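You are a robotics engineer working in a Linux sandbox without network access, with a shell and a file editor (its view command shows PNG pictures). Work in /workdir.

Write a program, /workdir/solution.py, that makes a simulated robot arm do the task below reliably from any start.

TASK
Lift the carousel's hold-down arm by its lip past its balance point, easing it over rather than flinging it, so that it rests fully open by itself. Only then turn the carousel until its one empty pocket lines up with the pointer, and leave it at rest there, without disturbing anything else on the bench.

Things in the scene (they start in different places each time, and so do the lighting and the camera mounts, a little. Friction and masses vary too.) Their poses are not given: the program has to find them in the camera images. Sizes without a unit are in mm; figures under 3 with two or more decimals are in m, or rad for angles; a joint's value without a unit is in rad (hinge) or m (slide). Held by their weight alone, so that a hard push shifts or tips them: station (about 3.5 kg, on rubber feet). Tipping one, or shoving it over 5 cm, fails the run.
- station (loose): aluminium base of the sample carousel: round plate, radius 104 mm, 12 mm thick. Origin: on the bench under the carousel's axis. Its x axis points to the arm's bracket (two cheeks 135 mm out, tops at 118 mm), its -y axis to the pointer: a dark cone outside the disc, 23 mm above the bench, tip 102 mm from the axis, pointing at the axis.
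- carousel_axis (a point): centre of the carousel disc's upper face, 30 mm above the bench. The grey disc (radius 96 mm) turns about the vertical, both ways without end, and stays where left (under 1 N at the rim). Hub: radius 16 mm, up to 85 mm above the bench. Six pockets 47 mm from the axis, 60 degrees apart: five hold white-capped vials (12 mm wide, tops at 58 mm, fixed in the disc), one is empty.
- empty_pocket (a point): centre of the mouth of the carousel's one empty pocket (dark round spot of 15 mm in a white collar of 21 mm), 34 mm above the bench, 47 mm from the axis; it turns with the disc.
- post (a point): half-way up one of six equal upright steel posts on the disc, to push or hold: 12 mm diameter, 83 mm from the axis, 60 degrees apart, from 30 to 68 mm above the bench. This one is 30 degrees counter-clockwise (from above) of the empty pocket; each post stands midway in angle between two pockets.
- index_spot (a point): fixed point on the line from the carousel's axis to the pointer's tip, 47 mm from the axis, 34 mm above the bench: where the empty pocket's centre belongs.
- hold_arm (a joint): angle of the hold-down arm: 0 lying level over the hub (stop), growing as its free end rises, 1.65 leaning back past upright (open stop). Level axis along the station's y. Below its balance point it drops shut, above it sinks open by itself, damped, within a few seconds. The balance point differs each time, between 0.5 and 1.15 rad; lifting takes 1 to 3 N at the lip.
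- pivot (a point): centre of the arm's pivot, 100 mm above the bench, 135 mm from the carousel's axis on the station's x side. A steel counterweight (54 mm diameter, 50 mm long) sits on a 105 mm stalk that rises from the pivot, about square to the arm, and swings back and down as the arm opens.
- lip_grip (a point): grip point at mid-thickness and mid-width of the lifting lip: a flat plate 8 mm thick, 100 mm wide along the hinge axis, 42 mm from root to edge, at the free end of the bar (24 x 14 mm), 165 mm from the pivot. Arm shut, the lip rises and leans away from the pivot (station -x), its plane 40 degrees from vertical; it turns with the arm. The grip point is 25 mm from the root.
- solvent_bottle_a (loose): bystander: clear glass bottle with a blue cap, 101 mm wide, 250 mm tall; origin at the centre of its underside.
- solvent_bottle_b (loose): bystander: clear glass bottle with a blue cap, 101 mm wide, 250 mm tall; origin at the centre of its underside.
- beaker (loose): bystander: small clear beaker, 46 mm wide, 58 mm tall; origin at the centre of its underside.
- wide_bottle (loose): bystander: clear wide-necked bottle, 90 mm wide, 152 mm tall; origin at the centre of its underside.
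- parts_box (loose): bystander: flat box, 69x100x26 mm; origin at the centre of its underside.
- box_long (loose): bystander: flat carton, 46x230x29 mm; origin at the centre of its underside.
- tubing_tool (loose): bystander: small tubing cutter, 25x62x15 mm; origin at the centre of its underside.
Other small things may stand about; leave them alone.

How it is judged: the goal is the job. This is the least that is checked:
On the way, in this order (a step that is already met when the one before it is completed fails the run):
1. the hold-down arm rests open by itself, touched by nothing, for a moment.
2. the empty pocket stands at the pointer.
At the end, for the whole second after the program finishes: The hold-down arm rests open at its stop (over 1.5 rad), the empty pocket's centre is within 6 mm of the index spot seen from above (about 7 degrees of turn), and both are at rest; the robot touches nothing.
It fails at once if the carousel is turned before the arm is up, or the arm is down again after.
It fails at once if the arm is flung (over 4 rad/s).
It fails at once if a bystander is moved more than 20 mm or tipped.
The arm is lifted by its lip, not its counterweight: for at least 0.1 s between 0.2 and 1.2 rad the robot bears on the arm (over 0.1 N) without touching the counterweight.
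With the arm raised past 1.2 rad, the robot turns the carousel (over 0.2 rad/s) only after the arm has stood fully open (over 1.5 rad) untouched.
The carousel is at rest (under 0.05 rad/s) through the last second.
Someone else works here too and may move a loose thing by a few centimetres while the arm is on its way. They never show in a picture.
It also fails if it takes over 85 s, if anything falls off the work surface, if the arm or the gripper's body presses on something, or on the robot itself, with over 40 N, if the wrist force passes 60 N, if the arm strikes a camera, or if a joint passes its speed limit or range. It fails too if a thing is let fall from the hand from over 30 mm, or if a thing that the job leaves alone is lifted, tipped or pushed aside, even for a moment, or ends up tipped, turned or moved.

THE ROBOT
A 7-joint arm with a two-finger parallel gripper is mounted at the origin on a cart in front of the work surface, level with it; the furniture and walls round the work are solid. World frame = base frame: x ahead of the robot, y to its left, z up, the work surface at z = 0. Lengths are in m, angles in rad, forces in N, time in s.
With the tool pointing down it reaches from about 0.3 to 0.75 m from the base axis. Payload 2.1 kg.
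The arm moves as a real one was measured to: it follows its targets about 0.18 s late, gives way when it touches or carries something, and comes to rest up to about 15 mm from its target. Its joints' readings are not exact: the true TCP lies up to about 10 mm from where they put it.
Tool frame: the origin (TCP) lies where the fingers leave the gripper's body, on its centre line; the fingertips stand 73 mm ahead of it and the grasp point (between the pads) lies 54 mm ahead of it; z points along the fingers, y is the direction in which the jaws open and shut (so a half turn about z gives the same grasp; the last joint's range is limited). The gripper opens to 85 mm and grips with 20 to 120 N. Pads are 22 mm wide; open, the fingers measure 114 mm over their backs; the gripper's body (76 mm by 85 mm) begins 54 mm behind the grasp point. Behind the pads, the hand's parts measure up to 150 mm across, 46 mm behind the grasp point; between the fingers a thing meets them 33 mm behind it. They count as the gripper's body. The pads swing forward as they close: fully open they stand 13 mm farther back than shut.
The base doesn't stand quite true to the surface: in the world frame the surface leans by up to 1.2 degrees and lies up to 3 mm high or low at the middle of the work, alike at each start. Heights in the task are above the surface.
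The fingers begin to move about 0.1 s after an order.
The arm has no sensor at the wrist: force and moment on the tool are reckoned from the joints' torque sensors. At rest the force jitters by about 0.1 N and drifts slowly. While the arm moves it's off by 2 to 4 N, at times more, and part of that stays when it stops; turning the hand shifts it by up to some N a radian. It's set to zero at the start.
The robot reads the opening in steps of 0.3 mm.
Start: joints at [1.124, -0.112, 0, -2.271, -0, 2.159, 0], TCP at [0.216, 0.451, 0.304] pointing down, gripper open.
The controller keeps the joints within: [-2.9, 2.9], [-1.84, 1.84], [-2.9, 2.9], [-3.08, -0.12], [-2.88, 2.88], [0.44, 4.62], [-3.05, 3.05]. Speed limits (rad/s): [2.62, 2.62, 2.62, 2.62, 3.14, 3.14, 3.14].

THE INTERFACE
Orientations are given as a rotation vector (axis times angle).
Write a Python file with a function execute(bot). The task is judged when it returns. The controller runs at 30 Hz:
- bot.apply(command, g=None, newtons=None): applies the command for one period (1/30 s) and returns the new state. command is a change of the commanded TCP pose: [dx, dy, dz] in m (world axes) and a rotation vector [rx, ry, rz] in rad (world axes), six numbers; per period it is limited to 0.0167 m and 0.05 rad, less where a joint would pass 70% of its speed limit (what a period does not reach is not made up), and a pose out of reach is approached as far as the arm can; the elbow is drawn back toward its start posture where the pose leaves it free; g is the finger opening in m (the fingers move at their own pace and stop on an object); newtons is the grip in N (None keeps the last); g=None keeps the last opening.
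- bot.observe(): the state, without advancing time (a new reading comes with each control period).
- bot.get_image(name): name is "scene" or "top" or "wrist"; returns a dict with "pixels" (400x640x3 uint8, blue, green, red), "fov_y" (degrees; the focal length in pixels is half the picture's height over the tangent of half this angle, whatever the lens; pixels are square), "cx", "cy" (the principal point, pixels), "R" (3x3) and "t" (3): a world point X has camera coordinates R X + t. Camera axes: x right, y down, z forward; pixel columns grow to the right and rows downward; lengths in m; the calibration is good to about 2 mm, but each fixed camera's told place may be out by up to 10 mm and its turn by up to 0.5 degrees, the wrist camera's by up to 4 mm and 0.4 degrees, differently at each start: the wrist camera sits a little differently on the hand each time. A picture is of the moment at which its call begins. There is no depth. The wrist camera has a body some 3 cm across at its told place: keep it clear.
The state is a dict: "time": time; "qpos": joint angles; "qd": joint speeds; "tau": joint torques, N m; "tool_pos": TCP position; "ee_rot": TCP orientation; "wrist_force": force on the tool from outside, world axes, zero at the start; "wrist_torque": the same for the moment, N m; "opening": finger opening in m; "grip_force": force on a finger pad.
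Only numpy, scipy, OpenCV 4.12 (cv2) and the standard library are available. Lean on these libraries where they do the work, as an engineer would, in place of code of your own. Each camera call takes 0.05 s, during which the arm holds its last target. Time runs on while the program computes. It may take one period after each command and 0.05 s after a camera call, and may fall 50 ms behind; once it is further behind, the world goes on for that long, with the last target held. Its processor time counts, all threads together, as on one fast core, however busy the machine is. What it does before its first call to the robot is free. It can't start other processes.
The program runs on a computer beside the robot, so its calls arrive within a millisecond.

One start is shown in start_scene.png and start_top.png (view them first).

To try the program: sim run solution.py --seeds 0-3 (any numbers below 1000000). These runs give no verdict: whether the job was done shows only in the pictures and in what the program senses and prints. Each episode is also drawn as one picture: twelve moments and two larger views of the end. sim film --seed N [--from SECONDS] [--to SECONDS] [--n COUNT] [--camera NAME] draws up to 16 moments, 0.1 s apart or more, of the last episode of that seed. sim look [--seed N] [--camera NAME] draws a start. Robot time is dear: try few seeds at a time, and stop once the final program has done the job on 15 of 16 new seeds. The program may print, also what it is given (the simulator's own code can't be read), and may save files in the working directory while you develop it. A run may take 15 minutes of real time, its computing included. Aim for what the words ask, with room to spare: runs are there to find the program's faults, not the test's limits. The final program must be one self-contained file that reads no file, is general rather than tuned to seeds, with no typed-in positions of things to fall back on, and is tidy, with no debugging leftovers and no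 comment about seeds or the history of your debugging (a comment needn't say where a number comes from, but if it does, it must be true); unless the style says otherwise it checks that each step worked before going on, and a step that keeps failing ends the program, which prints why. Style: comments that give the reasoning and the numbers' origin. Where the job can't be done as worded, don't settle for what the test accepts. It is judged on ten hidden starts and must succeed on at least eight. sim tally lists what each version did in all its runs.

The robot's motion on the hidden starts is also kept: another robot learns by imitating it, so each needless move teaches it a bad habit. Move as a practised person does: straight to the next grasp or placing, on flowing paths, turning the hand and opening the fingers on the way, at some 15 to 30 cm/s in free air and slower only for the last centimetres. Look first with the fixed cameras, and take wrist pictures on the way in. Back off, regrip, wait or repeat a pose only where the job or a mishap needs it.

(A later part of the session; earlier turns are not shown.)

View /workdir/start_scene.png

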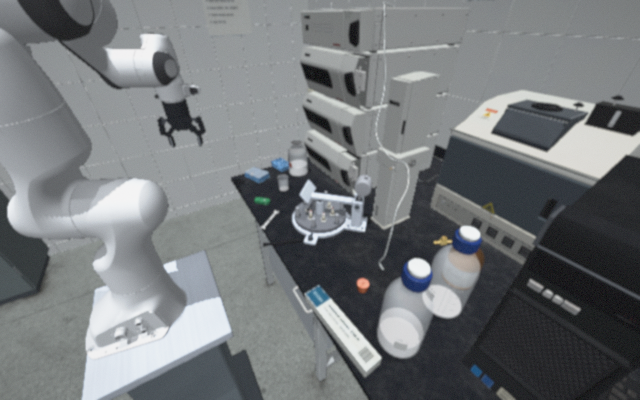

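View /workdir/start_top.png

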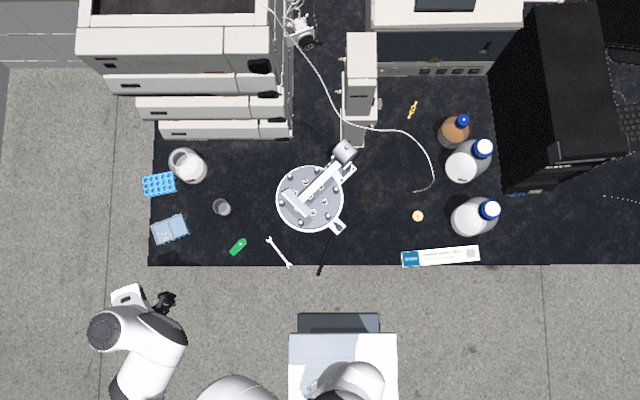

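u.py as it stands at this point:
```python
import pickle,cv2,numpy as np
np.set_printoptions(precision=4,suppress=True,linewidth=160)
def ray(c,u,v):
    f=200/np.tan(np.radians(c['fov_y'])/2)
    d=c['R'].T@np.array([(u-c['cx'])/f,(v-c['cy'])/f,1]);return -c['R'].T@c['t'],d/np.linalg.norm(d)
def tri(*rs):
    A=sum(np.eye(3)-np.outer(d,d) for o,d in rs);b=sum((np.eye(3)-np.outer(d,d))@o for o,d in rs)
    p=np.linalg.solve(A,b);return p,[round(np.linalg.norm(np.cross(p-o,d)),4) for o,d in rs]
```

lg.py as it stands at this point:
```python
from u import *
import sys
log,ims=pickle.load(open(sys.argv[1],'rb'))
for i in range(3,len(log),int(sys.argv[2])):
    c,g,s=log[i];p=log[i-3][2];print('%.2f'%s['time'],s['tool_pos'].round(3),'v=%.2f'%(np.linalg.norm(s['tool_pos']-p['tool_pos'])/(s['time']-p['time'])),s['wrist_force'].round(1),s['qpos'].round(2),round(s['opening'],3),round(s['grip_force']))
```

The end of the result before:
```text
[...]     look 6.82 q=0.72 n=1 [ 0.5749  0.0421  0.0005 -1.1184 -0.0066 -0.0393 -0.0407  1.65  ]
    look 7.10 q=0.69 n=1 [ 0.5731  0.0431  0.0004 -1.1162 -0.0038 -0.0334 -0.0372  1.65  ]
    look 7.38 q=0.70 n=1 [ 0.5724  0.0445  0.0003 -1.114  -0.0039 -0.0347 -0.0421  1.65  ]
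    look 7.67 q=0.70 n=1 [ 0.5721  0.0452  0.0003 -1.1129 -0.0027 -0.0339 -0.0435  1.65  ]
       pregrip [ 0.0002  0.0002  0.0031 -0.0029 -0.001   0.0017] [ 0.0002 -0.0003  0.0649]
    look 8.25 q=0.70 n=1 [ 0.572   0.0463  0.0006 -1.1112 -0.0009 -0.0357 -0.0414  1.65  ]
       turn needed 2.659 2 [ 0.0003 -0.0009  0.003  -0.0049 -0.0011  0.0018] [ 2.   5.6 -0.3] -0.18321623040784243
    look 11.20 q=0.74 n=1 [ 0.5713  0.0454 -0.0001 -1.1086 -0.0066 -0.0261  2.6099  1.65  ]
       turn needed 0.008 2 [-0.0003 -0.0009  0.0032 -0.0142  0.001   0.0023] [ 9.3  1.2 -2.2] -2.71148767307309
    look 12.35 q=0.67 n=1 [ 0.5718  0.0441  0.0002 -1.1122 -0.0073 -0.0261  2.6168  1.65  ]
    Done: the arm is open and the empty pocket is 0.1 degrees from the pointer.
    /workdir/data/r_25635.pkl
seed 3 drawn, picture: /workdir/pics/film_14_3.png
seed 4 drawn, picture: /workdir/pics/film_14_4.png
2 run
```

```bash
cd /workdir; cat > t4.py <<'E'
from u import *
import sys
L=[]
for f in sys.argv[1:]:
    log,ims=pickle.load(open(f,'rb'));T=[c['pixels'] for n,c,s in ims if n=='top']
    a,b=T[0],T[-1];g=lambda x:cv2.cvtColor(x,cv2.COLOR_BGR2GRAY)
    L.append(cv2.resize(np.dstack([g(a),g(b),g(b)])[110:280,140:520],None,fx=2.5,fy=2.5,interpolation=cv2.INTER_CUBIC))
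if len(L)%2:L.append(L[0]*0)
cv2.imwrite('pics/a.png',np.vstack([np.hstack(L[i:i+2]) for i in range(0,len(L),2)]))
E
python3 t4.py data/r_15901.pkl data/r_25635.pkl; python3 lg.py data/r_25635.pkl 5
```

View /workdir/pics/a.png

View /workdir/pics/film_14_4.png

```text
0.23 [0.216 0.451 0.305] v=0.00 [-0.2  0.1 -0.1] [ 1.12 -0.11 -0.   -2.27  0.    2.16 -0.  ] 0.082 0
0.45 [0.224 0.446 0.303] v=0.06 [ 0.3  1.5 -0. ] [ 1.11 -0.11 -0.01 -2.27 -0.01  2.15  0.02] 0.052 0
0.62 [0.241 0.433 0.299] v=0.15 [0.5 2.4 0.1] [ 1.1  -0.1  -0.02 -2.26 -0.07  2.13  0.08] 0.026 0
0.83 [0.278 0.415 0.292] v=0.20 [ 1.5  1.5 -0.3] [ 1.06 -0.05 -0.04 -2.22 -0.16  2.08  0.2 ] 0.0 0
1.05 [0.321 0.395 0.281] v=0.22 [0.5 4.  1.3] [ 1.03  0.02 -0.06 -2.16 -0.28  2.02  0.34] 0.0 0
1.27 [0.368 0.367 0.266] v=0.27 [ 2.   3.6 -1. ] [ 1.01  0.09 -0.1  -2.12 -0.43  1.98  0.5 ] 0.0 0
1.43 [0.398 0.343 0.254] v=0.25 [1.6 3.6 0.8] [ 1.    0.14 -0.13 -2.1  -0.53  1.97  0.59] 0.0 0
1.65 [0.43  0.311 0.234] v=0.21 [ 0.1  2.4 -3. ] [ 0.99  0.2  -0.17 -2.1  -0.66  1.96  0.71] 0.0 0
1.87 [0.458 0.276 0.208] v=0.24 [ 0.7  4.  -3.2] [ 0.98  0.28 -0.22 -2.1  -0.79  1.96  0.81] 0.0 0
2.03 [0.474 0.252 0.189] v=0.21 [ 1.3  4.5 -2.4] [ 0.97  0.34 -0.25 -2.1  -0.87  1.96  0.86] 0.0 0
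2.25 [0.489 0.224 0.168] v=0.15 [-0.1  6.5 -3.2] [ 0.96  0.39 -0.28 -2.12 -0.94  1.99  0.9 ] 0.0 0
2.47 [0.498 0.202 0.158] v=0.12 [-0.3  4.3 -2.1] [ 0.94  0.4  -0.3  -2.14 -0.99  2.04  0.92] 0.0 0
2.68 [0.506 0.184 0.152] v=0.09 [-1.1  4.9 -1.9] [ 0.91  0.4  -0.32 -2.17 -1.03  2.09  0.92] 0.0 0
2.85 [0.51  0.172 0.147] v=0.08 [ 0.2  5.4 -1.9] [ 0.9   0.4  -0.33 -2.18 -1.05  2.12  0.92] 0.0 0
3.07 [0.515 0.16  0.142] v=0.06 [-0.2  3.8 -2.2] [ 0.88  0.4  -0.34 -2.19 -1.07  2.15  0.93] 0.0 0
3.28 [0.52  0.149 0.138] v=0.05 [ 0.5  4.4 -2.1] [ 0.86  0.41 -0.35 -2.19 -1.09  2.17  0.93] 0.0 0
3.45 [0.523 0.143 0.139] v=0.04 [ 2.4  3.9 -1.6] [ 0.85  0.41 -0.36 -2.19 -1.1   2.18  0.93] 0.0 0
3.67 [0.526 0.139 0.14 ] v=0.01 [ 0.4  6.1 -4. ] [ 0.84  0.41 -0.36 -2.2  -1.11  2.19  0.93] -0.0 1
3.88 [0.526 0.138 0.152] v=0.07 [-2.9  6.8 -5. ] [ 0.84  0.37 -0.36 -2.21 -1.11  2.19  0.92] -0.0 2
4.10 [0.527 0.132 0.177] v=0.13 [-4.5  6.3 -3.1] [ 0.82  0.3  -0.36 -2.23 -1.1   2.19  0.86] -0.0 2
4.27 [0.53  0.125 0.2  ] v=0.14 [-2.5  5.3 -3.4] [ 0.8   0.24 -0.36 -2.24 -1.07  2.19  0.79] -0.0 2
4.48 [0.535 0.113 0.227] v=0.13 [-0.6  5.6 -3.5] [ 0.76  0.17 -0.36 -2.25 -1.02  2.2   0.68] -0.0 1
4.70 [0.54  0.098 0.252] v=0.14 [ 0.9  5.6 -2.3] [ 0.72  0.1  -0.36 -2.25 -0.97  2.22  0.57] -0.0 0
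4.87 [0.543 0.084 0.268] v=0.13 [ 1.3  5.8 -1.9] [ 0.68  0.06 -0.36 -2.24 -0.92  2.22  0.48] -0.0 0
5.08 [0.549 0.064 0.291] v=0.14 [ 0.1  6.4 -3.1] [ 0.63  0.02 -0.36 -2.23 -0.85  2.23  0.36] -0.0 0
5.30 [0.562 0.043 0.311] v=0.14 [ 0.7  4.4 -0.7] [ 0.57  0.01 -0.36 -2.19 -0.77  2.23  0.24] -0.0 0
5.52 [0.573 0.022 0.325] v=0.13 [ 1.3  4.2 -0.9] [ 0.52  0.01 -0.36 -2.15 -0.7   2.24  0.13] -0.0 0
5.68 [0.579 0.007 0.333] v=0.10 [ 0.3  5.3 -2. ] [ 0.49  0.01 -0.36 -2.13 -0.65  2.25  0.06] -0.0 0
5.90 [ 0.586 -0.011  0.34 ] v=0.08 [ 0.   4.1 -0.8] [ 0.44  0.01 -0.36 -2.11 -0.6   2.26 -0.01] -0.0 0
6.12 [ 0.59  -0.015  0.339] v=0.02 [ 0.3  3.9 -2.1] [ 0.43  0.03 -0.36 -2.1  -0.59  2.27 -0.03] 0.008 0
6.33 [ 0.589 -0.005  0.333] v=0.06 [0.2 1.9 0.2] [ 0.41  0.04 -0.33 -2.09 -0.53  2.27 -0.05] 0.041 0
6.50 [0.585 0.007 0.327] v=0.09 [ 0.7  2.9 -0.1] [ 0.4   0.04 -0.31 -2.09 -0.44  2.26 -0.08] 0.06 0
6.72 [0.579 0.023 0.313] v=0.11 [2.2 2.8 0.2] [ 0.37  0.05 -0.29 -2.09 -0.27  2.25 -0.12] 0.06 0
6.93 [0.571 0.038 0.276] v=0.20 [1.8 3.5 0.6] [ 0.35  0.1  -0.26 -2.1  -0.1   2.26 -0.14] 0.06 0
7.10 [0.569 0.043 0.24 ] v=0.23 [0.9 3.9 0.8] [ 0.32  0.16 -0.24 -2.12 -0.02  2.31 -0.15] 0.06 0
7.32 [0.57  0.043 0.199] v=0.16 [2.8 4.3 0.2] [ 0.29  0.23 -0.22 -2.14  0.04  2.39 -0.16] 0.06 0
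7.53 [0.57  0.043 0.178] v=0.09 [ 1.1  4.6 -1. ] [ 0.27  0.27 -0.2  -2.15  0.07  2.44 -0.17] 0.06 0
7.75 [0.569 0.045 0.163] v=0.07 [ 1.5  5.  -1.7] [ 0.25  0.29 -0.18 -2.17  0.08  2.49 -0.18] 0.06 0
7.92 [0.568 0.045 0.151] v=0.08 [ 2.2  5.7 -0.8] [ 0.24  0.31 -0.16 -2.18  0.08  2.52 -0.18] 0.06 0
8.08 [0.567 0.045 0.141] v=0.06 [ 2.2  5.8 -1.5] [ 0.23  0.33 -0.15 -2.18  0.08  2.54 -0.18] 0.052 0
8.25 [0.567 0.046 0.138] v=0.01 [ 2.   5.6 -0.3] [ 0.22  0.34 -0.14 -2.18  0.08  2.54 -0.18] 0.031 31
8.47 [0.567 0.046 0.138] v=0.00 [0.7 5.7 1.7] [ 0.22  0.34 -0.13 -2.18  0.08  2.54 -0.19] 0.031 31
8.63 [0.567 0.046 0.138] v=0.00 [0.5 3.  2. ] [ 0.2   0.34 -0.12 -2.18  0.08  2.54 -0.24] 0.031 32
8.80 [0.567 0.045 0.138] v=0.00 [-0.4  1.9  2.7] [ 0.18  0.33 -0.1  -2.18  0.07  2.54 -0.35] 0.031 32
8.97 [0.567 0.045 0.138] v=0.00 [-0.6 -0.   2.9] [ 0.14  0.33 -0.06 -2.18  0.05  2.54 -0.52] 0.031 32
9.13 [0.567 0.045 0.138] v=0.00 [-0.3  0.8  3.5] [ 0.11  0.33 -0.03 -2.18  0.03  2.54 -0.7 ] 0.031 32
9.30 [0.567 0.045 0.138] v=0.00 [-0.5 -0.8  2.2] [ 0.07  0.33  0.   -2.18  0.02  2.54 -0.89] 0.031 31
9.47 [0.567 0.045 0.138] v=0.00 [ 2.8 -1.5 -1. ] [ 0.04  0.33  0.03 -2.18  0.    2.54 -1.08] 0.031 31
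9.63 [0.567 0.045 0.138] v=0.00 [ 5.2 -2.4 -1.7] [ 0.01  0.33  0.06 -2.18 -0.02  2.54 -1.27] 0.031 31
9.80 [0.567 0.045 0.138] v=0.00 [ 7.2 -3.2 -2.5] [-0.01  0.33  0.09 -2.18 -0.03  2.55 -1.46] 0.031 31
9.97 [0.567 0.045 0.138] v=0.00 [ 8.5 -2.4 -2.4] [-0.04  0.34  0.11 -2.18 -0.05  2.55 -1.65] 0.031 31
10.13 [0.567 0.045 0.138] v=0.00 [ 8.2 -1.7 -2.5] [-0.06  0.34  0.14 -2.18 -0.06  2.55 -1.84] 0.031 31
10.30 [0.567 0.045 0.138] v=0.00 [ 8.8 -1.5 -1.8] [-0.08  0.34  0.16 -2.18 -0.08  2.55 -2.03] 0.031 31
10.47 [0.567 0.045 0.138] v=0.00 [ 9.7 -1.7 -0.8] [-0.1   0.34  0.18 -2.18 -0.09  2.55 -2.22] 0.031 31
10.63 [0.567 0.045 0.138] v=0.00 [10.3 -0.7 -3.1] [-0.12  0.34  0.2  -2.18 -0.1   2.55 -2.41] 0.031 31
10.80 [0.568 0.045 0.138] v=0.00 [ 8.4 -1.1 -2.9] [-0.14  0.34  0.21 -2.18 -0.11  2.55 -2.57] 0.031 31
10.97 [0.568 0.045 0.138] v=0.00 [ 9.2  1.3 -2.2] [-0.14  0.34  0.22 -2.18 -0.11  2.55 -2.67] 0.031 32
11.13 [0.568 0.045 0.138] v=0.00 [ 9.1  1.2 -2.2] [-0.14  0.34  0.22 -2.18 -0.11  2.55 -2.71] 0.031 32
11.35 [0.568 0.045 0.138] v=0.00 [ 9.   1.3 -2.1] [-0.14  0.34  0.22 -2.18 -0.11  2.55 -2.72] 0.031 32
11.52 [0.568 0.046 0.138] v=0.00 [6.4 1.6 0.5] [-0.14  0.34  0.21 -2.18 -0.11  2.55 -2.72] 0.054 0
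11.68 [0.567 0.046 0.138] v=0.00 [6.7 1.5 0.1] [-0.13  0.34  0.21 -2.18 -0.11  2.55 -2.72] 0.06 0
11.85 [0.569 0.046 0.144] v=0.05 [ 7.5  1.  -0.6] [-0.12  0.33  0.2  -2.18 -0.1   2.54 -2.72] 0.06 0
12.02 [0.569 0.046 0.163] v=0.13 [ 8.   0.4 -0.7] [-0.12  0.29  0.2  -2.18 -0.08  2.51 -2.73] 0.06 0
12.18 [0.568 0.046 0.184] v=0.12 [ 8.4  1.9 -0.4] [-0.11  0.25  0.19 -2.18 -0.07  2.47 -2.74] 0.06 0
12.35 [0.567 0.046 0.194] v=0.04 [8.2 1.3 0.7] [-0.1   0.22  0.19 -2.18 -0.06  2.45 -2.74] 0.06 0
```

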